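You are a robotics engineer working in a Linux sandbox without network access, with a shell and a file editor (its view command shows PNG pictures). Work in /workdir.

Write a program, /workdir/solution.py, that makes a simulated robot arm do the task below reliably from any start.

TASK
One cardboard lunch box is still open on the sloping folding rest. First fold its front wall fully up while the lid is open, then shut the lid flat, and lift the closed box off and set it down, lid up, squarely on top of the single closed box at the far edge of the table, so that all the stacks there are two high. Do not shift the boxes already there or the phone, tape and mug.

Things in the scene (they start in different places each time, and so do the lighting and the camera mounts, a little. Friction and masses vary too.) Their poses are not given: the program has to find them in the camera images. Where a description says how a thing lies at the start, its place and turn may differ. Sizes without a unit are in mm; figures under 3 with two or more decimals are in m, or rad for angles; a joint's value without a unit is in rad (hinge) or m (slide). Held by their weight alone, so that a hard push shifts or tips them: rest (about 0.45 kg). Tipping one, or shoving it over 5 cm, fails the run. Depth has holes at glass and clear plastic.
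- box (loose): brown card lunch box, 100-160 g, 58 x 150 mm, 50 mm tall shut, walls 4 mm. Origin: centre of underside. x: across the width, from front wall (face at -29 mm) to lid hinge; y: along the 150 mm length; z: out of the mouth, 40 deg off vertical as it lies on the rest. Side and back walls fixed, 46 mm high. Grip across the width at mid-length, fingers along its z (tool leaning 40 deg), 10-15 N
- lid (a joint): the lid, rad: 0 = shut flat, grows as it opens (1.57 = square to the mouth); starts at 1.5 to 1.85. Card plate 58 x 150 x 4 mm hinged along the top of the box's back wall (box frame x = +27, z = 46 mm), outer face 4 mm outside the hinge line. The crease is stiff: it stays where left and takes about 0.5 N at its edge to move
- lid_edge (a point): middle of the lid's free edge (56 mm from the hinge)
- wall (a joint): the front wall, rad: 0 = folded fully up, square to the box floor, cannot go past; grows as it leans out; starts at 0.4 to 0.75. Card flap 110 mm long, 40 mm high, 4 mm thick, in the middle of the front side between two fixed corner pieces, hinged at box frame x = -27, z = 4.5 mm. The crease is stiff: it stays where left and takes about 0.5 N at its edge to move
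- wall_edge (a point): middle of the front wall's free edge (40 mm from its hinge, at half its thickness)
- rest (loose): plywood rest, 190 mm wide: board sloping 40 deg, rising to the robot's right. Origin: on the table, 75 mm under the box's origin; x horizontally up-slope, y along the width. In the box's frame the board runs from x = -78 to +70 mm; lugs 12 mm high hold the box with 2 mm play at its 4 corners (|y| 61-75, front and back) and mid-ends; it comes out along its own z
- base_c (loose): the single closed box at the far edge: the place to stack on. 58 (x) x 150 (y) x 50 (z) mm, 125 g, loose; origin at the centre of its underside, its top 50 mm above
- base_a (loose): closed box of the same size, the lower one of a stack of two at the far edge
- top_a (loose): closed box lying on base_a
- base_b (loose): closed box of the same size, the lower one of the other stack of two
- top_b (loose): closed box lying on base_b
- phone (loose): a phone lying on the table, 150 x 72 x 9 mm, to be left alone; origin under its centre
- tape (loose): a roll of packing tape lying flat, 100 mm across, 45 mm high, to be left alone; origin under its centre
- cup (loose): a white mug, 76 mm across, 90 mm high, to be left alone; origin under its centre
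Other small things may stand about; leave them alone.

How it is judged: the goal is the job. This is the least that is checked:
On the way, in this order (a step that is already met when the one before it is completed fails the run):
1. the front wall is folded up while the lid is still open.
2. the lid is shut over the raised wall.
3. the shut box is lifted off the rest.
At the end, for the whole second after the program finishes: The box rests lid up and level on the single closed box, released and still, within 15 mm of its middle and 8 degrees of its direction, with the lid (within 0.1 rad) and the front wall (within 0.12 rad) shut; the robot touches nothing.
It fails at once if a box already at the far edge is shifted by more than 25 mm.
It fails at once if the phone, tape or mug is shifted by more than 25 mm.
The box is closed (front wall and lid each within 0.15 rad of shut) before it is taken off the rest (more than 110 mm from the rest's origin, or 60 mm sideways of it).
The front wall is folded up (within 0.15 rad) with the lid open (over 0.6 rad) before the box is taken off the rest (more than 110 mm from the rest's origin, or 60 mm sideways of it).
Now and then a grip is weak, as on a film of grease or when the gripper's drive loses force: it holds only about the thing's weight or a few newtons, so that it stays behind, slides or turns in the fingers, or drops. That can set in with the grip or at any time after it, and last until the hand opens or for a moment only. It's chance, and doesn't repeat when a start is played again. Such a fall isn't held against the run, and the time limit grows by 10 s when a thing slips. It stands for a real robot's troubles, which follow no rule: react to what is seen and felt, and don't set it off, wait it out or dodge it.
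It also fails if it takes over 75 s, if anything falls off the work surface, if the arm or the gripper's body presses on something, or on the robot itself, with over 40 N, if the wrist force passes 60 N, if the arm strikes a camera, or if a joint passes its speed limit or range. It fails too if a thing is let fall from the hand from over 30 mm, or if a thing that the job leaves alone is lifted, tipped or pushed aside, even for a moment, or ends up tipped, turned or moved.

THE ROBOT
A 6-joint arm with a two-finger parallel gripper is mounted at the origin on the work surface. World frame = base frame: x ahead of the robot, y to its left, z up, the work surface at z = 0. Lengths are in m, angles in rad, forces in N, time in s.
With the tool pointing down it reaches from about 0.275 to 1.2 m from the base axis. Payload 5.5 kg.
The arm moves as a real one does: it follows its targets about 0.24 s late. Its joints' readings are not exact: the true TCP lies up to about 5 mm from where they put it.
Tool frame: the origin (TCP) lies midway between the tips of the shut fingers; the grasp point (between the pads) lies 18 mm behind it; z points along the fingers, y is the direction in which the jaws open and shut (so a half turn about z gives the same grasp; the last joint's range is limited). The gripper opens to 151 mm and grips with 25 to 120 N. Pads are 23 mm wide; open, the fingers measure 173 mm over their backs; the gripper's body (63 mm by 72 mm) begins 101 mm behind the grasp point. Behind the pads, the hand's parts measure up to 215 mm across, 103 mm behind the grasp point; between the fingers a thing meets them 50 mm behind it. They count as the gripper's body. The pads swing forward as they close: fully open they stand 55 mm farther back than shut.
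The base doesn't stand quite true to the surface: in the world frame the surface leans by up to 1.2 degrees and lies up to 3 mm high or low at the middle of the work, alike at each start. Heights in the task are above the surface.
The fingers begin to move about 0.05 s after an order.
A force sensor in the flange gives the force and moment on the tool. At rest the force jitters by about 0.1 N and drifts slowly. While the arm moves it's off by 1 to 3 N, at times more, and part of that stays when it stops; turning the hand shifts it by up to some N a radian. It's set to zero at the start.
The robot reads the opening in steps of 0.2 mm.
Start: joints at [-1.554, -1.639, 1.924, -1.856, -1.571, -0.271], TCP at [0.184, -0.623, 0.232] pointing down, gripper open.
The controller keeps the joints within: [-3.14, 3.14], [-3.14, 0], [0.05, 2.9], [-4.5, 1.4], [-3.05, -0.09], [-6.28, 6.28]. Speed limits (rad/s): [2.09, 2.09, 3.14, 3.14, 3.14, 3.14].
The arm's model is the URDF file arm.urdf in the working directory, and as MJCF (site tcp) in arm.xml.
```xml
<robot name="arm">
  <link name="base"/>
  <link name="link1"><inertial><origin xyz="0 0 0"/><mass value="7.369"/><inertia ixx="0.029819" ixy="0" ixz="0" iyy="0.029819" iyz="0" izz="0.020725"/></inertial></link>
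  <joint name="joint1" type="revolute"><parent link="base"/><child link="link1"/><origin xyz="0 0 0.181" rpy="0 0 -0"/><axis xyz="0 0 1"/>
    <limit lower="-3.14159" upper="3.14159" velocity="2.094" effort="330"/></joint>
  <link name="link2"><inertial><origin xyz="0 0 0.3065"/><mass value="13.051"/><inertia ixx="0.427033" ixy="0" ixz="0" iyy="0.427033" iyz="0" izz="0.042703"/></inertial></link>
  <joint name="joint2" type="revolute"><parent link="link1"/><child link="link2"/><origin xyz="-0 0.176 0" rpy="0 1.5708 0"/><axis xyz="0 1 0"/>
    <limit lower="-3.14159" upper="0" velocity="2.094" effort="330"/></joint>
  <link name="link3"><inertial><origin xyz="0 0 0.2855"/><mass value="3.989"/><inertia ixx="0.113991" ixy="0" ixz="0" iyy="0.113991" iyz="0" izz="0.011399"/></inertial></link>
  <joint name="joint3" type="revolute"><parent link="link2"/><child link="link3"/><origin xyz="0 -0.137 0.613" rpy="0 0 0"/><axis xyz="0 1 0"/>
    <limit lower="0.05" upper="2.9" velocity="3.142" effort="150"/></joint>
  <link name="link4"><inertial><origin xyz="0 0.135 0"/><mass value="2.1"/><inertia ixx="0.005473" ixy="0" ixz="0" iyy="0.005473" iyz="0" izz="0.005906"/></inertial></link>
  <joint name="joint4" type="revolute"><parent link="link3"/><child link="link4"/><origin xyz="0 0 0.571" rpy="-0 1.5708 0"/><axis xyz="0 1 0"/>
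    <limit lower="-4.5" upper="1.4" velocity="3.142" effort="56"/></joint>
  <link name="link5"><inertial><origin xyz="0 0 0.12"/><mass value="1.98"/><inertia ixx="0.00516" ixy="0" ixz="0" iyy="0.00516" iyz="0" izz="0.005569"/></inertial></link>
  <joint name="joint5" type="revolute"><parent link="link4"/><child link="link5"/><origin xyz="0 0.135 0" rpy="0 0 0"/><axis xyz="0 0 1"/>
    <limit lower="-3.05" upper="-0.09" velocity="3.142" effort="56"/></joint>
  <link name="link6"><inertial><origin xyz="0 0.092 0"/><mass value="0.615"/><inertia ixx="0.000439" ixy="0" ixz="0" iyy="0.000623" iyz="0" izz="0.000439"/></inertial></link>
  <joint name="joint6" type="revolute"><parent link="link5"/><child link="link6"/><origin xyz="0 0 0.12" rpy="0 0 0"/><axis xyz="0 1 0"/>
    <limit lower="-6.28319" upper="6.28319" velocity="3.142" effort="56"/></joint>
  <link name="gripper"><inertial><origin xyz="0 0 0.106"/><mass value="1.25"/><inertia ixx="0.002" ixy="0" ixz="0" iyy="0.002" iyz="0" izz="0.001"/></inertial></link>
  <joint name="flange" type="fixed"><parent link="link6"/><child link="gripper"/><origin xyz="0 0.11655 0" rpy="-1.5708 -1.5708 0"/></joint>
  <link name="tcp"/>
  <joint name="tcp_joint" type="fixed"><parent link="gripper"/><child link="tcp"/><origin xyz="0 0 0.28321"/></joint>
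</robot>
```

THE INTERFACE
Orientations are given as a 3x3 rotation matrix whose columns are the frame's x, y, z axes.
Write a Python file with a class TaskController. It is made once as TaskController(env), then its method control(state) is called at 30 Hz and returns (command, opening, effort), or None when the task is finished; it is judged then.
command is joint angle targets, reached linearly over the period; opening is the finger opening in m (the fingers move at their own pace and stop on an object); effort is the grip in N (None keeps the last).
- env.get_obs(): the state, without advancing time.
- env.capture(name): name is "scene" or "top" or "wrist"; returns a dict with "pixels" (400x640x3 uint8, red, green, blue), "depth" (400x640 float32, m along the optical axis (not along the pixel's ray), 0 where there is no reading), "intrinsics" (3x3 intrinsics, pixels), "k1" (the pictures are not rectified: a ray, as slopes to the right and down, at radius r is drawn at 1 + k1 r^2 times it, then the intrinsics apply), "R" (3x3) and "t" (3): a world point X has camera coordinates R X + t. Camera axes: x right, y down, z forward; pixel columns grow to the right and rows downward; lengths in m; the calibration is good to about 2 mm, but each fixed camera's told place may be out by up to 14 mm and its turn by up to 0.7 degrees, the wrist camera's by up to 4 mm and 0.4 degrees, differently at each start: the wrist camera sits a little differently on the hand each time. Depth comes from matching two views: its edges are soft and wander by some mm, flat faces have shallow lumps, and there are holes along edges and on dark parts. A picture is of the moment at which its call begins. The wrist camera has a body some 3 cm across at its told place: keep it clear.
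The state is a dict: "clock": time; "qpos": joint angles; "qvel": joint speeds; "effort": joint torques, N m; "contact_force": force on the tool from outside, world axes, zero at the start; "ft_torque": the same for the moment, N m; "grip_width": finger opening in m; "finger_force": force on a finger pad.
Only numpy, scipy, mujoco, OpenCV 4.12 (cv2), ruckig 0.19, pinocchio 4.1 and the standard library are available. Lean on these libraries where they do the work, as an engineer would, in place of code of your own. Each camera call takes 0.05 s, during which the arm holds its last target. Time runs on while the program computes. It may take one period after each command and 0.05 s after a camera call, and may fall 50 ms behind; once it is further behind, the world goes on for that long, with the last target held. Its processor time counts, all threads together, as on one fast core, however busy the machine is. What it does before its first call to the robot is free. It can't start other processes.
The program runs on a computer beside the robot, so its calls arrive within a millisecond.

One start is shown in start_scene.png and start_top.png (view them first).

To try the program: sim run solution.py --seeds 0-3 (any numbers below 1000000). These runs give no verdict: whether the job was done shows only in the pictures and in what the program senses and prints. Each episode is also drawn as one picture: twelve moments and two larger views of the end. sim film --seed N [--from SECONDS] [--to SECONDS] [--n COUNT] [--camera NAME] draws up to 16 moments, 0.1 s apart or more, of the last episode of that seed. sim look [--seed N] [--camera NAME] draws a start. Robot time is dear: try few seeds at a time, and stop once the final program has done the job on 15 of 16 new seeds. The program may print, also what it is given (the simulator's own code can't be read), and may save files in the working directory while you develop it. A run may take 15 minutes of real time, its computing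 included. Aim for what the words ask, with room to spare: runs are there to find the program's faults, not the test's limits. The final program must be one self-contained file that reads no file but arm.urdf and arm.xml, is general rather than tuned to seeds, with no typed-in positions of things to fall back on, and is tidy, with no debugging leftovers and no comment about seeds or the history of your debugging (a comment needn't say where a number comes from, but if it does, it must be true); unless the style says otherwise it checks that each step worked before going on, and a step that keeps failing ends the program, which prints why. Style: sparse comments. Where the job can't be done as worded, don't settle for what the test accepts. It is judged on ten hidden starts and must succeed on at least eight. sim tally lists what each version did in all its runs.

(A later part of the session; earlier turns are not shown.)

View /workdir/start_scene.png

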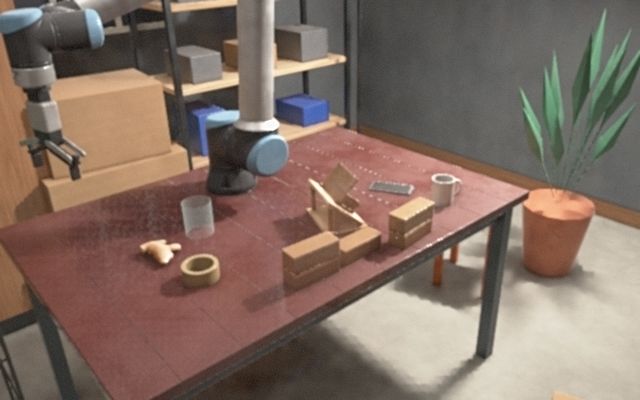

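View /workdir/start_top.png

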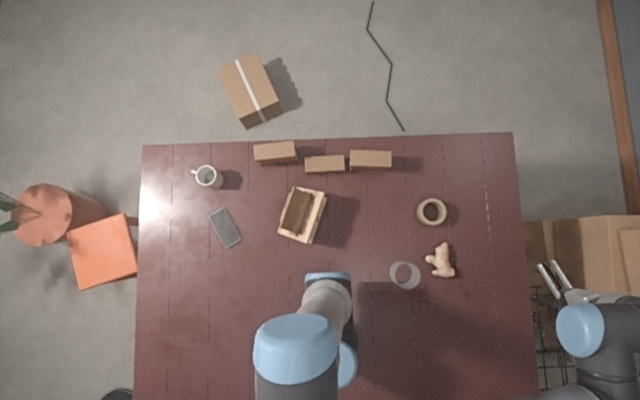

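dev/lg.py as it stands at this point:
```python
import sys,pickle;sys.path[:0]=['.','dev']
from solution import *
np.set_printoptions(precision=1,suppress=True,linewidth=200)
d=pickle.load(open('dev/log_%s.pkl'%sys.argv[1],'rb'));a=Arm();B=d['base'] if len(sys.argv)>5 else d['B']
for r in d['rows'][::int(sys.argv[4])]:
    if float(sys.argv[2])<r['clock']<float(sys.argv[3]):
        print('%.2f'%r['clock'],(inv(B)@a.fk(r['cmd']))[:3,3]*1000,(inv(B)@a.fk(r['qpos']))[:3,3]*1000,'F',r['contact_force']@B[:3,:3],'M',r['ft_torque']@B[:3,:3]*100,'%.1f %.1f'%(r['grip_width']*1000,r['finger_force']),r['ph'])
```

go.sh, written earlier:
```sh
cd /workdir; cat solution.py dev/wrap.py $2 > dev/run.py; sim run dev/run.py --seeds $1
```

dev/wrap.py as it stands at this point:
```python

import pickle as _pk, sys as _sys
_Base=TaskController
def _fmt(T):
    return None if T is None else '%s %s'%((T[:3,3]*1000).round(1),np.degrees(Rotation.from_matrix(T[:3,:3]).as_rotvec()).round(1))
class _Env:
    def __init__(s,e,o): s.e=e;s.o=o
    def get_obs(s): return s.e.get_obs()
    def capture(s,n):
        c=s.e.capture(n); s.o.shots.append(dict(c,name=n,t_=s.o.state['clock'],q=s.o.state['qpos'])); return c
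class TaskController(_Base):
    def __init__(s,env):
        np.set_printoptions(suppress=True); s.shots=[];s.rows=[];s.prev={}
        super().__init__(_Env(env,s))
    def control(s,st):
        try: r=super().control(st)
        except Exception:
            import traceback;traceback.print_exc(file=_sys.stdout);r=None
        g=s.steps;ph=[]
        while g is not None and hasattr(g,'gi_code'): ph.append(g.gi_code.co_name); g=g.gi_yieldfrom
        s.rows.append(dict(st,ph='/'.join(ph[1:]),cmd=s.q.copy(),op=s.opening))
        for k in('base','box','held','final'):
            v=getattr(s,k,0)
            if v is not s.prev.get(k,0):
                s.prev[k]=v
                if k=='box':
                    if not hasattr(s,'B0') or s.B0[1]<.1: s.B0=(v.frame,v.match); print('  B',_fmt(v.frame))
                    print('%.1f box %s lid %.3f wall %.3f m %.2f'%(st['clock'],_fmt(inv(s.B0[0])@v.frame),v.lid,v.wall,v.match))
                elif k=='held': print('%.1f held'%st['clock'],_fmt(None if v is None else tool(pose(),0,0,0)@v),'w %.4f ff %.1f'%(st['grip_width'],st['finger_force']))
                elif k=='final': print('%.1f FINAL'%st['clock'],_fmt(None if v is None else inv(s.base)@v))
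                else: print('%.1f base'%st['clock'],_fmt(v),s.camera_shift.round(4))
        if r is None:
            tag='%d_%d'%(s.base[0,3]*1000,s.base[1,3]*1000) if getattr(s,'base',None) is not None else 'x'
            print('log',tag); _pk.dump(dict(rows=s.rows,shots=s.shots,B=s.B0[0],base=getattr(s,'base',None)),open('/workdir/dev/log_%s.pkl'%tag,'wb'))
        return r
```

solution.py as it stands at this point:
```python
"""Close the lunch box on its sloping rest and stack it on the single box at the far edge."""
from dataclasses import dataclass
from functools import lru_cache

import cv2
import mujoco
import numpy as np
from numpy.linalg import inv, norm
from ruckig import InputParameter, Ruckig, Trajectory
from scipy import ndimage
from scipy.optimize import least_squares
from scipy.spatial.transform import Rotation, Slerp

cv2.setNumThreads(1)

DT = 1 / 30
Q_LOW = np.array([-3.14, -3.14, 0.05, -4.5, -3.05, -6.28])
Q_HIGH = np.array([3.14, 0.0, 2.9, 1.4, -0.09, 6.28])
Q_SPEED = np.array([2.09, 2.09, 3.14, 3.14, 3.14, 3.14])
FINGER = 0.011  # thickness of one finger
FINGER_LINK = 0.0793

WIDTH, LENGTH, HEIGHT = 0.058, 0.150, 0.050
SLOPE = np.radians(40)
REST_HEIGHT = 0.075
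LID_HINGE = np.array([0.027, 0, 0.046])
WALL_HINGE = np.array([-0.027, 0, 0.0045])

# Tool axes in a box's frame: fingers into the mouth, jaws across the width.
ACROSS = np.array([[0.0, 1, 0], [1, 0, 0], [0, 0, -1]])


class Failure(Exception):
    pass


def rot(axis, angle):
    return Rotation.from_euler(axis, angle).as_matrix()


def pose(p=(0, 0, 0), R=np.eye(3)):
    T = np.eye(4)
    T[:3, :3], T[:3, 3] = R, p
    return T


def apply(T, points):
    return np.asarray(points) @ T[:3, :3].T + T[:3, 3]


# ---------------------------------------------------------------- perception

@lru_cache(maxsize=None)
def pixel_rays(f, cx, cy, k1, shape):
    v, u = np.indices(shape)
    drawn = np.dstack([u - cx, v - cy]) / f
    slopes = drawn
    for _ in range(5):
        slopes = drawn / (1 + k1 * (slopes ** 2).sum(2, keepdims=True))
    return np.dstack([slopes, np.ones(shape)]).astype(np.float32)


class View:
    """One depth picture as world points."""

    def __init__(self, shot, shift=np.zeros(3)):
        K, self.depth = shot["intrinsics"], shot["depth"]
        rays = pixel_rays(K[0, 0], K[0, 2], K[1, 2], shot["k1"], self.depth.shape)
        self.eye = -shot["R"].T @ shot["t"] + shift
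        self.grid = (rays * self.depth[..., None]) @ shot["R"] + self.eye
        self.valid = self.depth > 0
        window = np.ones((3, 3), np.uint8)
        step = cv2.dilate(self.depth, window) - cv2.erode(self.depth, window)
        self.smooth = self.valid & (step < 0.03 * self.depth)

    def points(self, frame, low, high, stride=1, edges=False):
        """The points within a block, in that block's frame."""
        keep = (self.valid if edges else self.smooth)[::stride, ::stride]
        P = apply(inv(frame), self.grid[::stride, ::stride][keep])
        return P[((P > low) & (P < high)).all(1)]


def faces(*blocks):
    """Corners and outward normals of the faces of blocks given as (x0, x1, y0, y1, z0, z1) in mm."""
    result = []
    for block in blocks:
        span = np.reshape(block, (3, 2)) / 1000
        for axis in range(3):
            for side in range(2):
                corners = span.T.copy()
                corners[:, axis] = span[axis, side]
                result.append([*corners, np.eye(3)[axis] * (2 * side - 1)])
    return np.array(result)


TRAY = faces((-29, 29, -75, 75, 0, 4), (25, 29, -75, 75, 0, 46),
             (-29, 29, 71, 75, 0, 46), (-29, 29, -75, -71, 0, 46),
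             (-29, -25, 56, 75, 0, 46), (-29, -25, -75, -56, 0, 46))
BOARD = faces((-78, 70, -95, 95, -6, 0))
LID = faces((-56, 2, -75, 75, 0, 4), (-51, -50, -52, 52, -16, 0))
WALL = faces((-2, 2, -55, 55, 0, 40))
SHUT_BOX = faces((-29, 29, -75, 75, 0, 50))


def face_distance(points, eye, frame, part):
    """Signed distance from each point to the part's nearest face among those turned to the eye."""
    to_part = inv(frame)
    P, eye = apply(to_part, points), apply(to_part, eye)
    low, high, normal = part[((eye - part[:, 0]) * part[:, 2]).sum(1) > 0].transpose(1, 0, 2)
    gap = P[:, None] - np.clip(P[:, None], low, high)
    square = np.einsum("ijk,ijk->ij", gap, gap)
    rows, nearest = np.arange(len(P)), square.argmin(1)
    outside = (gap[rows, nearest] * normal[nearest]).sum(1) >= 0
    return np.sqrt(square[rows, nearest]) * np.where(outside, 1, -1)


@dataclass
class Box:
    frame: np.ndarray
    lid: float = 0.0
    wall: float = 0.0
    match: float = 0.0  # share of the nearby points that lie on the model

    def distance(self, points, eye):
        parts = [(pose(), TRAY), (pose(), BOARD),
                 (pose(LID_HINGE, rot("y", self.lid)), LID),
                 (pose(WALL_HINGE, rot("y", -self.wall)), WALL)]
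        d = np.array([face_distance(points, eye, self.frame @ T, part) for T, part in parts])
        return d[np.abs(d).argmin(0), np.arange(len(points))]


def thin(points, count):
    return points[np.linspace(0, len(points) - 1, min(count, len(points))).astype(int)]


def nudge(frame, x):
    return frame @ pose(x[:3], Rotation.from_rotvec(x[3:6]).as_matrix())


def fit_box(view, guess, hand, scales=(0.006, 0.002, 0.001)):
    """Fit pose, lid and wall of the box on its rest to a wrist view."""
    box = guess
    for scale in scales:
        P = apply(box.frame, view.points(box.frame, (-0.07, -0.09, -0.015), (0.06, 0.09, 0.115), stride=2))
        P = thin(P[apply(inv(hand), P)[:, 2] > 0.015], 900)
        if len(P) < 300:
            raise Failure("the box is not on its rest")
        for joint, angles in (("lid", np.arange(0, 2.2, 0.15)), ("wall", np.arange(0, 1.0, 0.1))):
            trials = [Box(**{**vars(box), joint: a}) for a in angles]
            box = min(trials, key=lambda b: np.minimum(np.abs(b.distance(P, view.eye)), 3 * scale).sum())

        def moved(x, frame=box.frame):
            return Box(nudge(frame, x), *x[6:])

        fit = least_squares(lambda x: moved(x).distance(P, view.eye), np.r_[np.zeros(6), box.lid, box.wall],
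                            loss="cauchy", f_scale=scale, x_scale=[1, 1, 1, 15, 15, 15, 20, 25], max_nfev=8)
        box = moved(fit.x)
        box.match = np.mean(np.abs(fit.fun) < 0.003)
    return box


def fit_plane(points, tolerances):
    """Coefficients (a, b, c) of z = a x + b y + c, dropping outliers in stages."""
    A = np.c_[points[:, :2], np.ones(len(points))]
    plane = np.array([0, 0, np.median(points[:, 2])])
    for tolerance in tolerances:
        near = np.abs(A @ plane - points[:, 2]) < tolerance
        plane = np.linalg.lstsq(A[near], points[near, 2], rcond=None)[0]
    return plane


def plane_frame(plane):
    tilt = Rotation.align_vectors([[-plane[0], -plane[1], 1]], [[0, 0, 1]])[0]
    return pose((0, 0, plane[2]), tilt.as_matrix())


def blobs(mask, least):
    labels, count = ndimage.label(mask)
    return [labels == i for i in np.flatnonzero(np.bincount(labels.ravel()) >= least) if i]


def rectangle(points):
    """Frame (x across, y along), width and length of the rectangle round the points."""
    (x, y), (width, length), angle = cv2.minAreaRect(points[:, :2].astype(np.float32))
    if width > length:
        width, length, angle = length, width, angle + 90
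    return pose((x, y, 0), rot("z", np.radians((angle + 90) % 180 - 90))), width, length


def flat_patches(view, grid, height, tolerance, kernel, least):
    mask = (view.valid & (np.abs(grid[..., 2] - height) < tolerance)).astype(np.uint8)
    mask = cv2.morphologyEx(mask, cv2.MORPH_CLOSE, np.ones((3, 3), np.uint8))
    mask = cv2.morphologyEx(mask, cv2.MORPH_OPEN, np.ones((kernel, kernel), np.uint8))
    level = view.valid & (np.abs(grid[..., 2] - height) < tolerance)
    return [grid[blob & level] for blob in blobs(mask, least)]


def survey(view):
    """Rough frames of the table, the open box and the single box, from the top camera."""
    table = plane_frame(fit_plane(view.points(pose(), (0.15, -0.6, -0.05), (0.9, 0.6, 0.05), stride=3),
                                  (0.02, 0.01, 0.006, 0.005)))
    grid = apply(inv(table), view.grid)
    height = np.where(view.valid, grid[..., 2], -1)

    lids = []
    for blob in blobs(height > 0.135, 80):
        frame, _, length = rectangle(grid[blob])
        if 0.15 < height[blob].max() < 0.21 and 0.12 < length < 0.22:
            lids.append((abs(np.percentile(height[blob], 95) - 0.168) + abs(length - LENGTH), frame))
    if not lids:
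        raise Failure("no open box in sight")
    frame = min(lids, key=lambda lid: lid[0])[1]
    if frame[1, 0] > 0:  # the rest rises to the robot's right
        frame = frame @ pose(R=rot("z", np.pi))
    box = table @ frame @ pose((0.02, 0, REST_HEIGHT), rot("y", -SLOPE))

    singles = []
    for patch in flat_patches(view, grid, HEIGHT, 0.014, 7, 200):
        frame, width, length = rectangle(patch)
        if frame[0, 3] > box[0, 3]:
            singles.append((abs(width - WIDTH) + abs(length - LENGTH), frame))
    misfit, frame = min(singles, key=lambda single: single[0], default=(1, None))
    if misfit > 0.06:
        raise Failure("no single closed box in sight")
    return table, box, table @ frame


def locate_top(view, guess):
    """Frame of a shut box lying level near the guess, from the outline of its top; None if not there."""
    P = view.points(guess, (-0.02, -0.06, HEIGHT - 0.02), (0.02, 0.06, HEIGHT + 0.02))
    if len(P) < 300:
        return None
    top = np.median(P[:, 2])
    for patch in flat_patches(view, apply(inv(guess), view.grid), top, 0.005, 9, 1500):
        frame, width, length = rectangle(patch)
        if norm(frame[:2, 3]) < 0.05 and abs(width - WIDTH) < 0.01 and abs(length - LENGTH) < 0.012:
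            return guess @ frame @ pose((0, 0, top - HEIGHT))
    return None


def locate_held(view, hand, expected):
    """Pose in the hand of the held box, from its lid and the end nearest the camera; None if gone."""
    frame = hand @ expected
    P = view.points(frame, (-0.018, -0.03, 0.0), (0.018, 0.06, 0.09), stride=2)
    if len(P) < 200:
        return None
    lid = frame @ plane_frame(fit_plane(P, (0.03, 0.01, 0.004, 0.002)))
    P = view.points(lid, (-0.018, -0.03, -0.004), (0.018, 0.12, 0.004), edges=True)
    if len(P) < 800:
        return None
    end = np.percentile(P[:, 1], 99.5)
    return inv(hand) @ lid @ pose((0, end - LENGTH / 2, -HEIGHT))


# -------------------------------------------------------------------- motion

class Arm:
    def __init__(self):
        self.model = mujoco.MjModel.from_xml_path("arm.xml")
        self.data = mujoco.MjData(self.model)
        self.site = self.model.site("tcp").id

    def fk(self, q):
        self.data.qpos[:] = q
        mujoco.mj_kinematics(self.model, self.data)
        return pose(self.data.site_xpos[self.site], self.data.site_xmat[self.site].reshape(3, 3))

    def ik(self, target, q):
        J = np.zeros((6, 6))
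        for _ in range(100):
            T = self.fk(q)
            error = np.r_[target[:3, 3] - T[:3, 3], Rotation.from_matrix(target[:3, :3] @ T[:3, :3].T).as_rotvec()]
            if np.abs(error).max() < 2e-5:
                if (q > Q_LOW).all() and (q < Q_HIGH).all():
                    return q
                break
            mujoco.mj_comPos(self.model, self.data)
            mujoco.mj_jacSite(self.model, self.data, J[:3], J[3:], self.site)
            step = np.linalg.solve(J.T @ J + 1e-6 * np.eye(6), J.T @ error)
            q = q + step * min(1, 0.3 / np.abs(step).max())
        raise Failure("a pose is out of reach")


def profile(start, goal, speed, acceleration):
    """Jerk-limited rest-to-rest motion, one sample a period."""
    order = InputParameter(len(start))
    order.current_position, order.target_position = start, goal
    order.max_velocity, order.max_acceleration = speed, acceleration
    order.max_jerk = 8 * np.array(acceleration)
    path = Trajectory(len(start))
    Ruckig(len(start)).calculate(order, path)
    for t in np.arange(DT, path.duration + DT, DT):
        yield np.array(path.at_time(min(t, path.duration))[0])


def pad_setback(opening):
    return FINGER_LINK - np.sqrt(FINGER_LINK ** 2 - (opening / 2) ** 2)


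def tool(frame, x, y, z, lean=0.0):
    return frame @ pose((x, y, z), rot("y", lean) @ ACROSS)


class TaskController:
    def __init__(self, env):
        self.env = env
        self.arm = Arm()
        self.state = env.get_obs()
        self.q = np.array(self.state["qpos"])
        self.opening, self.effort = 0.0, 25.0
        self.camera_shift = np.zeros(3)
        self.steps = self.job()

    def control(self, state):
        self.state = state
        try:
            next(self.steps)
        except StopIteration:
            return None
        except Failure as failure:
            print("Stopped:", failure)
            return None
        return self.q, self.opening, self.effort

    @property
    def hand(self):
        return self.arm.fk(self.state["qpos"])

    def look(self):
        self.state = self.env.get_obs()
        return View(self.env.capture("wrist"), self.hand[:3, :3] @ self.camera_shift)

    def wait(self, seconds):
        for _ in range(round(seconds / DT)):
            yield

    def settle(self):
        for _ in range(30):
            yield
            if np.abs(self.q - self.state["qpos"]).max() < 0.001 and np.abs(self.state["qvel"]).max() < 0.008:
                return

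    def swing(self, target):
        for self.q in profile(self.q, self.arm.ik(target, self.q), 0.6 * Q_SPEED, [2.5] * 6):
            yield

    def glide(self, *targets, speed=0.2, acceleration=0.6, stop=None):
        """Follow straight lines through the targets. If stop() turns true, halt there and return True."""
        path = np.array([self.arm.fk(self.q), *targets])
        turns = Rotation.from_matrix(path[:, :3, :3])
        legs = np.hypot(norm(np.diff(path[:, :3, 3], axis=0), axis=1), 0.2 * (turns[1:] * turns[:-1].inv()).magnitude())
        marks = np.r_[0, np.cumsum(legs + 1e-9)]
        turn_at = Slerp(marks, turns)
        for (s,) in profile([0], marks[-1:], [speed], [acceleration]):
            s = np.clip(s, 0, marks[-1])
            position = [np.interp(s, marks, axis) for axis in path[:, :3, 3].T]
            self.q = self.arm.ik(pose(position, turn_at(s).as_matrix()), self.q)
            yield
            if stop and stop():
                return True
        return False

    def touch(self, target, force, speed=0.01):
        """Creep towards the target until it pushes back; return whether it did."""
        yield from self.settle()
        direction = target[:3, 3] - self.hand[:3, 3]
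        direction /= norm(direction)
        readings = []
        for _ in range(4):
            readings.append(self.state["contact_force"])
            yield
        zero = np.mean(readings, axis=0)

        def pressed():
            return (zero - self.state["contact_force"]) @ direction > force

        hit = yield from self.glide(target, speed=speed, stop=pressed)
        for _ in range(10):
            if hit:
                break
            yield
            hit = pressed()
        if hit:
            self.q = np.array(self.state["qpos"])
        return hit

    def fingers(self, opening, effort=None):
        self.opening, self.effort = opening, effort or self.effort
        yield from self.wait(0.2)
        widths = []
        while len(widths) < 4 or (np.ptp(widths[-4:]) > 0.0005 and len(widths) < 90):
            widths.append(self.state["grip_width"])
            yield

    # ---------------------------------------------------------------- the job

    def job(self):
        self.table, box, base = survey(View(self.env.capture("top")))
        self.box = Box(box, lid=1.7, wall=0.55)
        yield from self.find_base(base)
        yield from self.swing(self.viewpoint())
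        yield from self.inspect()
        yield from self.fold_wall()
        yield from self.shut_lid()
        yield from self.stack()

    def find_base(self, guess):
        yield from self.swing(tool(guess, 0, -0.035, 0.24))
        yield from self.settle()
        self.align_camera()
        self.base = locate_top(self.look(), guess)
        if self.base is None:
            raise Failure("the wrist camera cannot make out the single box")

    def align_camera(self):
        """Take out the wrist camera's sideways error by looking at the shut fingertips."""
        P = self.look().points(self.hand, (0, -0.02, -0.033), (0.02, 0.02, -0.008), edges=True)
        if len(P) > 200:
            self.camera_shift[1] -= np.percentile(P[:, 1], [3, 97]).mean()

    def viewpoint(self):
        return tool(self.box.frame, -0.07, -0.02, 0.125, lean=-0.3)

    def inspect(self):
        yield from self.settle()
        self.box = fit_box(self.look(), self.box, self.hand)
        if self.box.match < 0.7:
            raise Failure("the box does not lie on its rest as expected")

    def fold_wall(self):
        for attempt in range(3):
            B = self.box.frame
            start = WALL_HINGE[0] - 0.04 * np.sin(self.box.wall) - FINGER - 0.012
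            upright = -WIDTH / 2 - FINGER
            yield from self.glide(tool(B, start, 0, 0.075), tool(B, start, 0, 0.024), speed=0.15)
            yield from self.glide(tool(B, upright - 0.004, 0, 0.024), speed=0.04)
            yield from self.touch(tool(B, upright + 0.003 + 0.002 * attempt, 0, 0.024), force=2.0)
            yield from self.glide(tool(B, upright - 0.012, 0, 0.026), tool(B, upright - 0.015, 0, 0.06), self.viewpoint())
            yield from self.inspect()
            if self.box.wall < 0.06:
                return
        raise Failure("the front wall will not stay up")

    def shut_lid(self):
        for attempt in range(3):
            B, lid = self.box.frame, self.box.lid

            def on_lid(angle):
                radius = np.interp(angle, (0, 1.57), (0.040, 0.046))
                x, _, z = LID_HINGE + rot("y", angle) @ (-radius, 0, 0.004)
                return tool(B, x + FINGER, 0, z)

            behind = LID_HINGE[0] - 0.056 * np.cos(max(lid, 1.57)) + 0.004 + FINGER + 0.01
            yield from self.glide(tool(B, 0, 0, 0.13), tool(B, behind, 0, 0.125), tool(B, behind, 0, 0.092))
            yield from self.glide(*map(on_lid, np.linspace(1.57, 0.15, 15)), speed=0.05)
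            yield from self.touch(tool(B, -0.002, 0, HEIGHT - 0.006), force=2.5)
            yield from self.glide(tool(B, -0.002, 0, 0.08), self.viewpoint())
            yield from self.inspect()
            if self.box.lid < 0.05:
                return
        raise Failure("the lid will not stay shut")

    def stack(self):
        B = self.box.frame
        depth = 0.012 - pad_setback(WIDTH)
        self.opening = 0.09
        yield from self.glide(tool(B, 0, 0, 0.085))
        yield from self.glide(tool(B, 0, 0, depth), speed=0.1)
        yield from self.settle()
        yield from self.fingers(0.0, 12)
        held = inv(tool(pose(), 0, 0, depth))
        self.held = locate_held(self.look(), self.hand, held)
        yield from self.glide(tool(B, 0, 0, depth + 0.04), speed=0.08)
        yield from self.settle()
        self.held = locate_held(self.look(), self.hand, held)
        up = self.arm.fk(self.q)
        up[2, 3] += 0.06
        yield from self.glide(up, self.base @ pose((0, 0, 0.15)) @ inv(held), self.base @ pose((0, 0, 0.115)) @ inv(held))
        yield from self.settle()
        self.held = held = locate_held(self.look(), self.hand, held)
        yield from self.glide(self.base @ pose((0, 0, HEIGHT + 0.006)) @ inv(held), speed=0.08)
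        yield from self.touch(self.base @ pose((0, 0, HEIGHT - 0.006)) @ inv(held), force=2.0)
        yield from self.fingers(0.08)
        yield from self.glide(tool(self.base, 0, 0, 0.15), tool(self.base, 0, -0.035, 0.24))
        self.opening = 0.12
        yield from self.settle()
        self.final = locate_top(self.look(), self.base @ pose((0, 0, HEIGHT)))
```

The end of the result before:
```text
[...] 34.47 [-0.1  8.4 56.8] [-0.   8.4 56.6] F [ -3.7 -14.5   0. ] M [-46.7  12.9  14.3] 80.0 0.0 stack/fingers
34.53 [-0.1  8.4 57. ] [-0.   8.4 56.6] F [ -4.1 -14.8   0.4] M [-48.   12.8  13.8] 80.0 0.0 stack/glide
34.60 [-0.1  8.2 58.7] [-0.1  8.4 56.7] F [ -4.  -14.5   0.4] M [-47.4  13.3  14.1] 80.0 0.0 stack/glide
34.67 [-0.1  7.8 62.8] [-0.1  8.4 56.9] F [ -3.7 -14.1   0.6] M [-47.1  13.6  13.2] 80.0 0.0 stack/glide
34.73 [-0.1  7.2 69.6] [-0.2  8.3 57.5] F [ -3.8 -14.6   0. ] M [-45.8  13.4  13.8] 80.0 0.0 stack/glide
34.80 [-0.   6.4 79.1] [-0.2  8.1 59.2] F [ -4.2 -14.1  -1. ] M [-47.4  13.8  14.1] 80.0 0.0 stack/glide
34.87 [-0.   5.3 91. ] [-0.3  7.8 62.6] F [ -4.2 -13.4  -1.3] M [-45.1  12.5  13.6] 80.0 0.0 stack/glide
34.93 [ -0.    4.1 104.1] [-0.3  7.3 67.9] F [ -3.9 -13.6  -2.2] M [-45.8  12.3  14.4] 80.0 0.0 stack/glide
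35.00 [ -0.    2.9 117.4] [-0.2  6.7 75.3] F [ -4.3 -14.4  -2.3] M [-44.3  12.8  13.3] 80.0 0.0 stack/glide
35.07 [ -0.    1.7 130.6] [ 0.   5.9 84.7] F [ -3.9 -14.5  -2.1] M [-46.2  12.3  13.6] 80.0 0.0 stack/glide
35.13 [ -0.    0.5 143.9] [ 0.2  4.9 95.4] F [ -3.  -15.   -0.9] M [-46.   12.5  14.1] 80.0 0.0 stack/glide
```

```bash
cd /workdir; python - <<'E'
s=open('solution.py').read()
s=s.replace('''        yield from self.swing(self.viewpoint())
        yield from self.inspect()
        yield from self.fold''','''        yield from self.swing(pose((0, 0, 0.15)) @ self.viewpoint())
        yield from self.glide(self.viewpoint())
        yield from self.inspect()
        yield from self.fold''')
a=s.index("            start = WALL_HINGE");b=s.index("            yield from self.touch(tool(B, upright + 0.003")
s=s[:a]+'''            upright = -WIDTH / 2 - FINGER

            def on_wall(angle, clearance=0.0):
                x, _, z = WALL_HINGE + rot("y", -angle) @ (-0.002, 0, 0.04)
                return tool(B, x - FINGER - clearance, 0, z - 0.012)

            start = on_wall(self.box.wall, 0.01)
            yield from self.glide(start @ pose((0, 0, -0.05)), start, speed=0.15)
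            yield from self.settle()
            yield from self.glide(*map(on_wall, np.linspace(self.box.wall, 0.05, 8)), speed=0.03)
'''+s[b:]
s=s.replace("0.002 * attempt, 0, 0.024)","0.002 * attempt, 0, 0.0325)").replace("upright - 0.012, 0, 0.026","upright - 0.012, 0, 0.034")
s=s.replace('''        yield from self.fingers(0.0, 12)
''','''        yield from self.fingers(0.062)
        for self.opening in np.arange(0.062, 0.048, -0.0002):
            yield
            yield
''')
open('solution.py','w').write(s)
E
bash dev/go.sh 0; python - <<'E'
import pickle
d=pickle.load(open('/workdir/dev/log_634_99.pkl','rb'))
for r in [r for r in d['rows'] if r['ph']=='stack'][::4]: print('%.1f %.1f %.1f'%(r['op']*1e3,r['grip_width']*1e3,r['finger_force']),(r['contact_force']@d['B'][:3,:3]).round(1))
E
python dev/lg.py 634_99 8 12 3
```

```text
seed 0: ran (38.32 s, 0.72 s of it while the program computed)
  peaks (forces smoothed over 0.04 s; joint_speed as a share of its limit): {'wrist_N': 16.18, 'joint_speed': 0.6}
  printed:
      B [437.   29.8  82.3] [ -39.1  -26.7 -104.7]
    0.0 box [0. 0. 0.] [ 0. -0. -0.] lid 1.700 wall 0.550 m 0.00
    2.4 base [634.6  99.8  -3.9] [-0.5  0.6 -7.8] [ 0.     -0.0001  0.    ]
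      B [417.7  17.3  73.5] [ -39.4  -25.7 -105.3]
    6.5 box [0. 0. 0.] [ 0.  0. -0.] lid 1.601 wall 0.645 m 0.97
    13.0 box [ 0.2  0.2 -0.5] [-0.1  0.   0.1] lid 1.610 wall -0.000 m 0.97
    19.5 box [ 0.2  4.2 -0.5] [-0.1 -0.2  0.3] lid -0.000 wall -0.000 m 0.98
    27.4 held [-0.  -3.5 -6.7] [ 0.2  0.  -0. ] w 0.0576 ff 24.1
    28.6 held [ 0.1 -3.5 -6.8] [ 0.2 -0.2  0. ] w 0.0573 ff 26.4
    32.2 held [ 0.1 -3.7 -6.8] [ 0.1 -0.1  0. ] w 0.0573 ff 26.5
    37.0 FINAL [-1.7 -0.2 50.1] [0.  0.  0.2]
    log 634_99
seed 0 drawn, picture: /workdir/pics/film_9_0.png
1 run
62.0 62.0 0.0 [ 2.1 -5.6 -4.6]
61.6 61.8 0.0 [ 1.7 -5.7 -4.6]
61.2 61.4 0.0 [ 2.2 -5.8 -4.5]
60.8 61.2 0.0 [ 2.1 -5.9 -4.7]
60.4 60.7 0.0 [ 2.1 -5.9 -4.5]
60.0 60.3 0.0 [ 2.1 -5.7 -4.5]
59.6 59.8 0.0 [ 2.2 -5.6 -4.6]
59.2 59.6 0.6 [ 3.4 -6.4 -3.8]
58.8 59.1 1.7 [ 5.7 -8.  -1.9]
58.4 58.7 2.9 [ 7.9 -8.7  0.1]
58.0 58.5 4.1 [ 10.  -10.7   2.7]
57.6 58.0 5.6 [ 12.2 -11.    5.1]
57.2 57.8 12.2 [ 11.3 -11.5   6.1]
56.8 57.6 20.0 [ 12.2 -11.8   6.6]
56.4 57.6 24.1 [ 11.9 -11.    6.1]
56.0 57.6 24.1 [ 11.9 -11.3   6.5]
55.6 57.6 24.1 [ 12.1 -11.6   6.3]
55.2 57.6 24.1 [ 12.  -11.    6.2]
54.8 57.6 24.1 [ 11.7 -11.6   6.4]
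54.4 57.6 24.1 [ 12.3 -11.3   6.6]
54.0 57.6 24.1 [ 12.2 -11.6   6.2]
53.6 57.6 24.1 [ 12.1 -11.6   6.6]
53.2 57.6 24.1 [ 11.9 -11.1   6.2]
52.8 57.6 24.1 [ 12.3 -11.3   6.3]
52.4 57.6 24.1 [ 11.9 -11.3   6.5]
52.0 57.6 24.1 [ 12.  -11.3   6.3]
51.6 57.6 24.1 [ 12.3 -11.4   6.3]
51.2 57.6 24.1 [ 12.  -11.5   6.4]
50.8 57.6 24.1 [ 12.1 -11.2   6.4]
50.4 57.6 24.1 [ 12.1 -11.2   5.9]
50.0 57.6 24.1 [ 12.  -11.6   6.4]
49.6 57.6 24.1 [ 12.2 -11.1   6.5]
49.2 57.6 24.1 [ 12.3 -11.4   6.1]
48.8 57.6 24.1 [ 12.3 -11.5   6.2]
48.4 57.6 24.1 [ 12.1 -11.4   6.3]
8.01 [-73.7  -0.   24. ] [-73.9   0.   49.4] F [ 3.  -5.9 -5.3] M [-17.1 190.9   5.5] -0.0 0.0 fold_wall/glide
8.11 [-73.7  -0.   23.3] [-73.8   0.   38.4] F [ 2.7 -5.5 -5.1] M [-16.5 191.1   4.8] -0.0 0.0 fold_wall/glide
8.21 [-73.7  -0.   23.3] [-73.7   0.   31.1] F [ 3.1 -6.5 -4.8] M [-16.4 188.7   5.6] -0.0 0.0 fold_wall/settle
8.31 [-73.7  -0.   23.3] [-73.7  -0.   27.1] F [ 3.2 -6.1 -4.9] M [-18.3 189.3   5.7] -0.0 0.0 fold_wall/settle
8.41 [-73.7  -0.   23.3] [-73.7  -0.   25.1] F [ 3.1 -6.1 -4.9] M [-18.1 189.6   6.1] -0.0 0.0 fold_wall/settle
8.51 [-73.7  -0.   23.3] [-73.7  -0.   24.1] F [ 2.3 -5.8 -4.6] M [-18.  190.8   5.8] -0.0 0.0 fold_wall/settle
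8.61 [-73.7  -0.   23.3] [-73.7  -0.   23.7] F [ 2.8 -5.8 -4.8] M [-16.9 190.    5.6] -0.0 0.0 fold_wall/settle
8.71 [-72.9  -0.   23.3] [-73.7  -0.   23.5] F [ 2.8 -5.6 -4.8] M [-16.9 190.8   4.7] -0.0 0.0 fold_wall/glide
8.81 [-70.   -0.   23.3] [-73.5  -0.   23.4] F [ 2.6 -5.7 -4.6] M [-16.7 193.9   6.1] -0.0 0.0 fold_wall/glide
8.91 [-67.   -0.   23.3] [-72.6  -0.   23.3] F [ 2.6 -5.7 -4.8] M [-16.8 194.3   5.1] -0.0 0.0 fold_wall/glide
9.01 [-64.   -0.   23.3] [-70.8  -0.   23.3] F [ 2.7 -6.  -5. ] M [-18.  191.1   4.7] -0.0 0.0 fold_wall/glide
9.11 [-61.6  -0.   24.8] [-68.4  -0.   23.3] F [ 2.6 -6.1 -5.6] M [-18.1 191.2   5.2] -0.0 0.0 fold_wall/glide
9.21 [-59.1  -0.   26.5] [-65.8  -0.   23.6] F [ 2.7 -5.9 -5.8] M [-16.7 190.6   5.6] -0.0 0.0 fold_wall/glide
9.31 [-56.5  -0.   28. ] [-63.2  -0.   24.5] F [ 2.7 -5.5 -5.5] M [-17.1 191.    4.1] -0.0 0.0 fold_wall/glide
9.41 [-53.8  -0.   29.3] [-60.7   0.   25.8] F [ 1.2 -6.1 -4.4] M [-19.  235.8   6.3] -0.0 0.6 fold_wall/glide
9.51 [-51.   -0.   30.4] [-58.1   0.   27.2] F [ 0.5 -5.5 -4.9] M [-19.2 236.4   5.7] -0.0 0.6 fold_wall/glide
9.61 [-48.1  -0.   31.2] [-55.5   0.   28.5] F [ 1.6 -5.3 -4.3] M [-23.4 233.6   6.2] -0.0 0.6 fold_wall/glide
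9.71 [-45.2  -0.   31.9] [-52.7   0.1  29.6] F [ 1.1 -5.9 -4.9] M [-24.6 231.6   5.2] -0.0 0.5 fold_wall/glide
9.81 [-42.5  -0.   32.3] [-49.9   0.1  30.6] F [ 1.8 -5.7 -4.5] M [-23.3 226.3   5.6] -0.0 0.5 fold_wall/glide
9.91 [-42.   -0.   32.3] [-47.1   0.1  31.3] F [ 1.9 -6.1 -4.2] M [-24.6 219.2   6.2] -0.0 0.4 fold_wall/glide
10.01 [-42.   -0.   32.3] [-44.8   0.   31.9] F [ 1.9 -6.3 -4.9] M [-27.3 213.3   5.8] -0.0 0.4 fold_wall/touch/settle
10.11 [-42.   -0.   32.3] [-43.4   0.   32.1] F [ 1.8 -6.4 -4.1] M [-27.  214.1   5.6] -0.0 0.3 fold_wall/touch/settle
10.21 [-42.   -0.   32.3] [-42.7   0.   32.3] F [ 1.4 -5.8 -4.6] M [-20.  214.7   5.9] -0.0 0.3 fold_wall/touch/settle
10.31 [-42.   -0.   32.3] [-42.4   0.   32.3] F [ 1.7 -5.4 -5.1] M [-16.  213.7   5.6] -0.0 0.3 fold_wall/touch
10.41 [-41.8  -0.   32.4] [-42.2   0.   32.4] F [ 1.7 -5.7 -4.6] M [-14.5 214.3   5.8] -0.0 0.3 fold_wall/touch/glide
10.51 [-40.8  -0.   32.4] [-42.1   0.   32.4] F [ 1.5 -5.5 -4.4] M [-14.9 215.3   5.8] -0.0 0.3 fold_wall/touch/glide
10.61 [-39.8  -0.   32.4] [-41.7   0.   32.4] F [ 1.7 -5.5 -4.7] M [-16.7 216.6   5.7] -0.0 0.3 fold_wall/touch/glide
10.71 [-38.8  -0.   32.4] [-41.1   0.   32.4] F [ 1.7 -5.5 -4.4] M [-17.4 215.3   5.6] -0.0 0.3 fold_wall/touch/glide
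10.81 [-37.8  -0.   32.5] [-40.3   0.   32.4] F [ 2.1 -5.8 -4.2] M [-18.9 214.    6.7] -0.0 0.3 fold_wall/touch/glide
10.91 [-37.   -0.   32.5] [-39.4   0.   32.5] F [ 1.5 -5.3 -4.1] M [-19.5 214.1   5.6] -0.0 0.3 fold_wall/touch/glide
11.01 [-37.   -0.   32.5] [-38.5   0.   32.5] F [ 0.9 -5.6 -4.9] M [-16.7 232.1   7.3] -0.0 0.5 fold_wall/touch
11.11 [-37.   -0.   32.5] [-37.8   0.   32.5] F [ 1.  -6.  -5.2] M [-16.5 232.5   6.9] -0.0 0.5 fold_wall/touch
11.21 [-37.   -0.   32.5] [-37.4   0.   32.5] F [ 0.7 -5.9 -5.3] M [-17.8 232.9   5.8] -0.0 0.5 fold_wall/touch
11.31 [-37.   -0.   32.5] [-37.3   0.   32.5] F [ 0.8 -6.1 -5.5] M [-18.1 233.1   6.7] -0.0 0.5 fold_wall/glide
11.41 [-38.9  -0.   32.7] [-37.2   0.   32.5] F [ 1.2 -5.8 -5.5] M [-17.5 231.5   6.1] -0.0 0.5 fold_wall/glide
11.51 [-46.1  -0.   33.4] [-37.5  -0.   32.6] F [ 1.6 -6.  -6. ] M [-18.4 206.9   6.6] -0.0 0.3 fold_wall/glide
11.61 [-52.8  -0.   41.3] [-39.7   0.   32.8] F [ 3.2 -6.4 -5.5] M [-22.3 187.1   5.9] -0.0 0.1 fold_wall/glide
11.71 [-55.   -0.   59.6] [-44.3  -0.1  34.4] F [ 3.  -5.4 -6.2] M [-15.3 192.3   4.6] -0.0 0.0 fold_wall/glide
11.81 [-58.2  -4.3  73.9] [-48.7  -0.2  41.3] F [ 3.4 -5.7 -6.5] M [-14.2 183.7   5.6] -0.0 0.0 fold_wall/glide
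11.91 [-61.5  -8.6  88. ] [-52.4  -0.9  52.7] F [ 3.8 -4.6 -5. ] M [-11.5 181.5   4.2] -0.0 0.0 fold_wall/glide
```

```bash
cd /workdir; python - <<'E'
s=open('solution.py').read()
a=s.index("    def stack(self):")
s=s[:a]+'''    def grip(self):
        """Close gently to GRIP_FORCE. The drive's least effort is higher, so the opening sets the force."""
        yield from self.fingers(WIDTH + 0.005)
        while self.opening > WIDTH - 0.006:
            force = self.state["finger_force"]
            if force > GRIP_FORCE - 1.5:
                return True
            self.opening -= np.interp(force, (0, 4, GRIP_FORCE), (0.0004, 0.0002, 0.00003))
            yield
        return False

    def watch(self):
        self.ticks += 1
        if self.ticks % 6 == 0:
            self.held = locate_held(self.look(), self.hand, self.expected)
        return False

    def stack(self):
        B = self.box.frame
        depth = 0.012 - pad_setback(WIDTH)
        self.opening = 0.09
        self.ticks = 0
        yield from self.glide(tool(B, 0, 0, 0.085), tool(B, 0.0015, 0, depth), speed=0.15)
        yield from self.settle()
        yield from self.grip()
        self.expected = held = inv(tool(pose(), 0, 0, depth))
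        self.held = locate_held(self.look(), self.hand, held)
        yield from self.glide(tool(B, 0, 0, depth + 0.04), speed=0.08, stop=self.watch)
        up = self.arm.fk(self.q)
        up[2, 3] += 0.06
        yield from self.glide(up, self.base @ pose((0, 0, 0.15)) @ inv(held), self.base @ pose((0, 0, 0.115)) @ inv(held), stop=self.watch)
        yield from self.settle()
        self.held = held = locate_held(self.look(), self.hand, held)
        if held is None:
            raise Failure("lost")
        yield from self.glide(self.base @ pose((0, 0, HEIGHT + 0.006)) @ inv(held), speed=0.08, stop=self.watch)
        yield from self.touch(self.base @ pose((0, 0, HEIGHT - 0.006)) @ inv(held), force=2.0)
        yield from self.fingers(0.08)
        yield from self.glide(tool(self.base, 0, 0, 0.15), tool(self.base, 0, -0.035, 0.24))
        self.opening = 0.12
        yield from self.settle()
        self.final = locate_top(self.look(), self.base @ pose((0, 0, HEIGHT)))
'''
s=s.replace("FINGER_LINK = 0.0793\n","FINGER_LINK = 0.0793\nGRIP_FORCE = 13.0\n")
s=s.replace("return tool(B, x - FINGER - clearance, 0, z - 0.012)","return tool(B, x - FINGER - clearance, 0, z - 0.012 - 0.003 * angle)")
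open('solution.py','w').write(s)
w=open('dev/wrap.py').read()
w=w.replace("elif k=='held': print(","elif k=='held':\n                    sig=None if v is None else np.r_[v[:3,3]*1000,np.degrees(v[2,1]),st['finger_force']]\n                    old=getattr(s,'sig',0)\n                    if sig is None and old is None or sig is not None and old is not None and np.abs(sig-old).max()<1.2: continue\n                    s.sig=sig;print(")
open('dev/wrap.py','w').write(w)
E
bash dev/go.sh 1-6
```

```text
seed 1: ran (33.93 s, 0.77 s of it while the program computed)
  peaks (forces smoothed over 0.04 s; joint_speed as a share of its limit): {'wrist_N': 7.54, 'joint_speed': 0.59}
  printed:
      B [547.8 159.3  67.7] [-27.8 -32.9 -74.8]
    0.0 box [-0.  0.  0.] [-0. -0.  0.] lid 1.700 wall 0.550 m 0.00
    2.4 base [640.7 -43.3  -3.5] [-0.1  0.7  0.6] [0.     0.0031 0.    ]
      B [552.1 131.   69.4] [-29.2 -32.4 -75.7]
    6.5 box [-0. -0.  0.] [-0. -0. -0.] lid 1.696 wall 0.543 m 0.97
    12.9 box [-0.  -0.1  0.2] [ 0.1 -0.3  0.1] lid 1.702 wall 0.009 m 0.97
    19.5 box [ 0.3  8.5 -0.1] [ 0.  -0.4 -0.2] lid 0.003 wall 0.001 m 0.98
    22.9 held [-0.4 -8.2 -6.8] [0.1 0.4 0. ] w 0.0576 ff 14.8
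    23.1 held [-0.2 -8.3 -6.9] [ 0.2  0.3 -0. ] w 0.0576 ff 18.9
    32.6 FINAL [-0.8 -0.5 50.5] [ 0.   0.  -0.8]
    log 640_-43
seed 2: ran (35.6 s, 0.77 s of it while the program computed)
  peaks (forces smoothed over 0.04 s; joint_speed as a share of its limit): {'wrist_N': 10.27, 'joint_speed': 0.6}
  printed:
      B [494.2 -77.5  87.3] [ -39.8  -26.2 -107.9]
    0.0 box [-0.  0.  0.] [ 0.  0. -0.] lid 1.700 wall 0.550 m 0.00
    2.6 base [603.9 282.9  -7.4] [-0.4  0.2 12. ] [ 0.     -0.0006  0.    ]
      B [468.6 -85.4  73.8] [ -40.   -26.1 -105.6]
    6.7 box [-0.  0.  0.] [-0.  0. -0.] lid 1.712 wall 0.710 m 0.97
    13.3 box [ 0.   0.7 -0.2] [-0.  -0.2  0.1] lid 1.717 wall -0.002 m 0.96
    19.9 box [ 0.2  4.6 -0.2] [-0.1 -0.4  0.4] lid -0.000 wall -0.000 m 0.98
    23.2 held [-0.2 -4.3 -7.9] [0.1 0.2 0. ] w 0.0578 ff 13.3
    23.5 held [-0.2 -4.3 -8. ] [ 0.2  0.2 -0. ] w 0.0576 ff 18.0
    34.2 FINAL [ 0.3 -1.1 50.4] [ 0.  -0.   0.1]
    log 603_282
seed 3: ran (34.58 s, 0.8 s of it while the program computed)
  peaks (forces smoothed over 0.04 s; joint_speed as a share of its limit): {'wrist_N': 7.78, 'joint_speed': 0.6}
  printed:
      B [441.2 -85.8  89.7] [-37.6 -28.6 -99.2]
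    0.0 box [-0.  0.  0.] [-0. -0.  0.] lid 1.700 wall 0.550 m 0.00
    2.4 base [618.1  13.2  -2.1] [-1.1  0.6 -4.5] [0.     0.0005 0.    ]
      B [433.2 -86.2  74.4] [ -37.7  -27.2 -100.1]
    6.5 box [ 0. -0. -0.] [0. 0. 0.] lid 1.723 wall 0.650 m 0.97
    13.1 box [ 0.2 -0.4 -0.4] [0.1 0.1 0.3] lid 1.720 wall 0.015 m 0.97
    19.9 box [ 0.5  7.9 -0.4] [ 0.  -0.3 -0.2] lid -0.007 wall -0.007 m 0.98
    23.2 held [-0.2 -9.2 -7. ] [ 0.1  0.3 -0. ] w 0.0576 ff 16.6
    23.5 held [-0.2 -8.9 -7. ] [ 0.1  0.2 -0. ] w 0.0576 ff 20.1
    33.2 FINAL [-1.4 -1.  50.1] [ 0.  -0.  -0.2]
    log 618_13
seed 4: ran (34.51 s, 0.74 s of it while the program computed)
  peaks (forces smoothed over 0.04 s; joint_speed as a share of its limit): {'wrist_N': 8.95, 'joint_speed': 0.6}
  printed:
      B [468.7  52.8  65.3] [ -40.4  -25.9 -107.7]
    0.0 box [-0.  0.  0.] [-0. -0.  0.] lid 1.700 wall 0.550 m 0.00
    2.5 base [ 631.1 -202.9   -5.1] [-0.6  0.8 -7.6] [0.     0.0002 0.    ]
      B [467.3  37.7  70.2] [ -40.6  -25.1 -107.2]
    6.9 box [ 0. -0. -0.] [ 0.  0. -0.] lid 1.553 wall 0.587 m 0.96
    13.2 box [-0.3  0.7 -0.1] [ 0.   0.1 -0.2] lid 1.564 wall 0.003 m 0.98
    19.3 box [ 0.1  9.6 -0.3] [-0.  -0.1 -0. ] lid 0.001 wall 0.002 m 0.99
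    22.6 held [ 0.3 -9.2 -7.5] [ 0.1 -0.3 -0. ] w 0.0576 ff 13.4
    22.9 held [ 0.2 -9.2 -7.5] [ 0.1 -0.2 -0. ] w 0.0573 ff 15.5
    33.2 FINAL [-1.  -0.6 50.2] [-0.   0.  -0.2]
    log 631_-202
seed 5: ran (34.78 s, 0.82 s of it while the program computed)
  peaks (forces smoothed over 0.04 s; joint_speed as a share of its limit): {'wrist_N': 11.78, 'joint_speed': 0.6}
  printed:
      B [477.3 133.5  75.5] [-35.7 -29.2 -95.4]
    0.0 box [-0.  0. -0.] [ 0. -0.  0.] lid 1.700 wall 0.550 m 0.00
    2.4 base [ 661.7 -274.1   -3.8] [ -0.7   0.4 -27.6] [ 0.    -0.001  0.   ]
      B [474.3 119.4  70.4] [-36.2 -28.8 -94.9]
    6.5 box [0. 0. 0.] [ 0. -0. -0.] lid 1.769 wall 0.511 m 0.96
    12.9 box [-0.2  1.3 -0.3] [ 0.1  0.2 -0.2] lid 1.765 wall 0.000 m 0.97
    19.3 box [-0.3  4.  -0.3] [ 0.  -0.1 -0.1] lid 0.003 wall -0.001 m 0.99
    22.7 held [ 0.  -7.1 -7.7] [-0. -0.  0.] w 0.0576 ff 15.3
    22.9 held [ 0.  -6.8 -7.9] [ 0.1 -0.  -0. ] w 0.0576 ff 17.2
    33.4 FINAL [-0.2 -0.3 50.2] [ 0.   0.  -0.6]
    log 661_-274
seed 6: ran (5.42 s)
  peaks (forces smoothed over 0.04 s; joint_speed as a share of its limit): {'wrist_N': 1.82, 'joint_speed': 0.6}
  printed:
      B [546.8 -68.5  81.2] [ -40.7  -26.5 -108.7]
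    0.0 box [0. 0. 0.] [ 0. -0. -0.] lid 1.700 wall 0.550 m 0.00
    Stopped: a pose is out of reach
    4.0 base [609.4 235.9  -1.9] [-1.1  0.5 16.8] [ 0. -0.  0.]
    log 609_235
seed 1 drawn, picture: /workdir/pics/film_15_1.png
seed 2 drawn, picture: /workdir/pics/film_15_2.png
seed 3 drawn, picture: /workdir/pics/film_15_3.png
seed 4 drawn, picture: /workdir/pics/film_15_4.png
seed 5 drawn, picture: /workdir/pics/film_15_5.png
seed 6 drawn, picture: /workdir/pics/film_15_6.png
6 run
```

```bash
cd /workdir; python - <<'E'
s=open('solution.py').read()
a=s.index("def flat_patches");b=s.index("def survey")
s=s[:a]+'''def patches(mask, kernel, least):
    """The mask's solid regions, without specks and thin bands."""
    solid = cv2.morphologyEx(mask.astype(np.uint8), cv2.MORPH_CLOSE, np.ones((3, 3), np.uint8))
    solid = cv2.morphologyEx(solid, cv2.MORPH_OPEN, np.ones((kernel, kernel), np.uint8))
    return [blob & mask for blob in blobs(solid, least)]


'''+s[b:]
s=s.replace('''    for patch in flat_patches(view, grid, HEIGHT, 0.014, 7, 200):
        frame, width, length = rectangle(patch)''','''    for patch in patches(np.abs(height - HEIGHT) < 0.014, 7, 200):
        frame, width, length = rectangle(grid[patch])''')
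a=s.index("def locate_top");b=s.index("def locate_held")
s=s[:a]+'''def main_planes(points, count):
    """Frames of the largest planes among the points, by random sampling."""
    rng = np.random.default_rng(0)
    for _ in range(count):
        if len(points) < 100:
            return
        a, b, c = rng.choice(points, (3, 80))
        normals = np.cross(b - a, c - a)
        normals /= norm(normals, axis=1, keepdims=True) + 1e-12
        near = np.abs(points @ normals.T - (a * normals).sum(1)) < 0.002
        near = near[:, np.argmax(near.sum(0) * normals.any(1))]
        yield plane_frame(fit_plane(points[near], (1, 0.002)))
        points = points[~near]


def locate_shut(view, guess, reach=0.04):
    """Frame of the shut box lying near the guess, from the outline of its lid; None if not there."""
    P = view.points(guess, (-0.045, -0.07, 0.015), (0.045, 0.07, 0.09), stride=2)
    for plane in main_planes(thin(P, 2000), 3):
        grid = apply(inv(guess @ plane), view.grid)
        for patch in patches(view.valid & (np.abs(grid[..., 2]) < 0.004), 9, 1500):
            outline, width, length = rectangle(grid[patch])
            found = plane @ outline @ pose((0, 0, -HEIGHT))
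            offset = norm(apply(found, (0, 0, HEIGHT / 2)) - (0, 0, HEIGHT / 2))
            if offset < reach and abs(width - WIDTH) < 0.005 and abs(length - LENGTH) < 0.012:
                return guess @ found
    return None


'''+s[b:]
s=s.replace("locate_top","locate_shut")
open('solution.py','w').write(s)
E
cat > dev/t3.py <<'E'
import sys,pickle,time,glob;sys.path[:0]=['.','dev']
import solution
from solution import *
np.set_printoptions(precision=1,suppress=True)
R0=solution.rectangle
def rr(p):
    r=R0(p);print('   (%.1f %.1f)'%(r[1]*1e3,r[2]*1e3),end='');return r
solution.rectangle=rr
for f in glob.glob('dev/log_*.pkl'):
    d=pickle.load(open(f,'rb'));S=d['shots']
    if len(S)<8: continue
    for c,g in((S[2],d['base']),(S[5],d['B']),(S[-1],d['base']@pose((0,0,.05)))):
        t=time.process_time();r=locate_shut(View(c),g);t=time.process_time()-t
        E=None if r is None else inv(g)@r
        print(None if r is None else (E[:3,3]*1000,np.degrees(Rotation.from_matrix(E[:3,:3]).as_rotvec())),round(t,2))
E
OMP_NUM_THREADS=1 python dev/t3.py
```

```text
   (54.4 147.0)(array([-4.2,  0.7,  0.2]), array([-0.6,  0.8,  0.2])) 0.06
   (14.1 326.4)   (62.4 148.2)(array([-3.6, -0.3, -0.9]), array([ 0. , -0.4,  0.6])) 0.02
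   (54.7 147.4)(array([-4.3, -0.7,  0.5]), array([-0.4,  0.5, -0.8])) 0.02
   (56.2 147.8)(array([ 0.8,  0.2, -0.1]), array([0.1, 0.4, 0. ])) 0.01
   (22.7 305.7)   (60.5 135.8)   (55.7 133.5)None 0.02
   (55.1 149.5)(array([ 0.5, -0.2,  0.1]), array([ 0.1,  0.4, -0.6])) 0.01
   (56.5 148.7)(array([-0.4, -0.1, -0.1]), array([-0. ,  0.3, -0.1])) 0.01
   (13.5 328.8)   (62.7 141.1)(array([ 0.3,  3.5, -0.4]), array([-0.1, -0.5, -0.8])) 0.02
   (54.5 149.0)(array([-1.3, -0.8,  0.1]), array([ 0. ,  0.1, -0.7])) 0.01
   (54.8 148.3)(array([-1.2,  0.3,  0.1]), array([0.6, 0.9, 0.1])) 0.02
   (13.3 283.9)   (60.4 147.9)(array([ 0.7,  0.1, -0.7]), array([-0. , -0.6,  0. ])) 0.02
   (56.2 147.3)(array([-2.2, -0.5,  0.2]), array([ 0.5,  0.5, -0.4])) 0.02
   (54.4 149.2)(array([-0.3,  0.4,  0.1]), array([-0.1,  1.1, -0. ])) 0.02
   (16.1 327.0)   (60.8 149.3)(array([ 1.1, -0.2, -0.1]), array([-0.1, -0.5, -0. ])) 0.02
   (54.7 149.2)(array([ 0.5, -0.5,  0.3]), array([-0.1,  0.6, -0.2])) 0.02
   (53.9 148.6)(array([-0.5,  0.2,  0. ]), array([0.1, 0.8, 0. ])) 0.01
   (14.2 327.6)   (61.0 150.5)(array([ 1. ,  0.1, -0.7]), array([-0.2, -0.5,  0.2])) 0.02
   (55.1 146.7)(array([-2.3, -0.1,  0.1]), array([-0.1,  0.8,  0.2])) 0.01
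```

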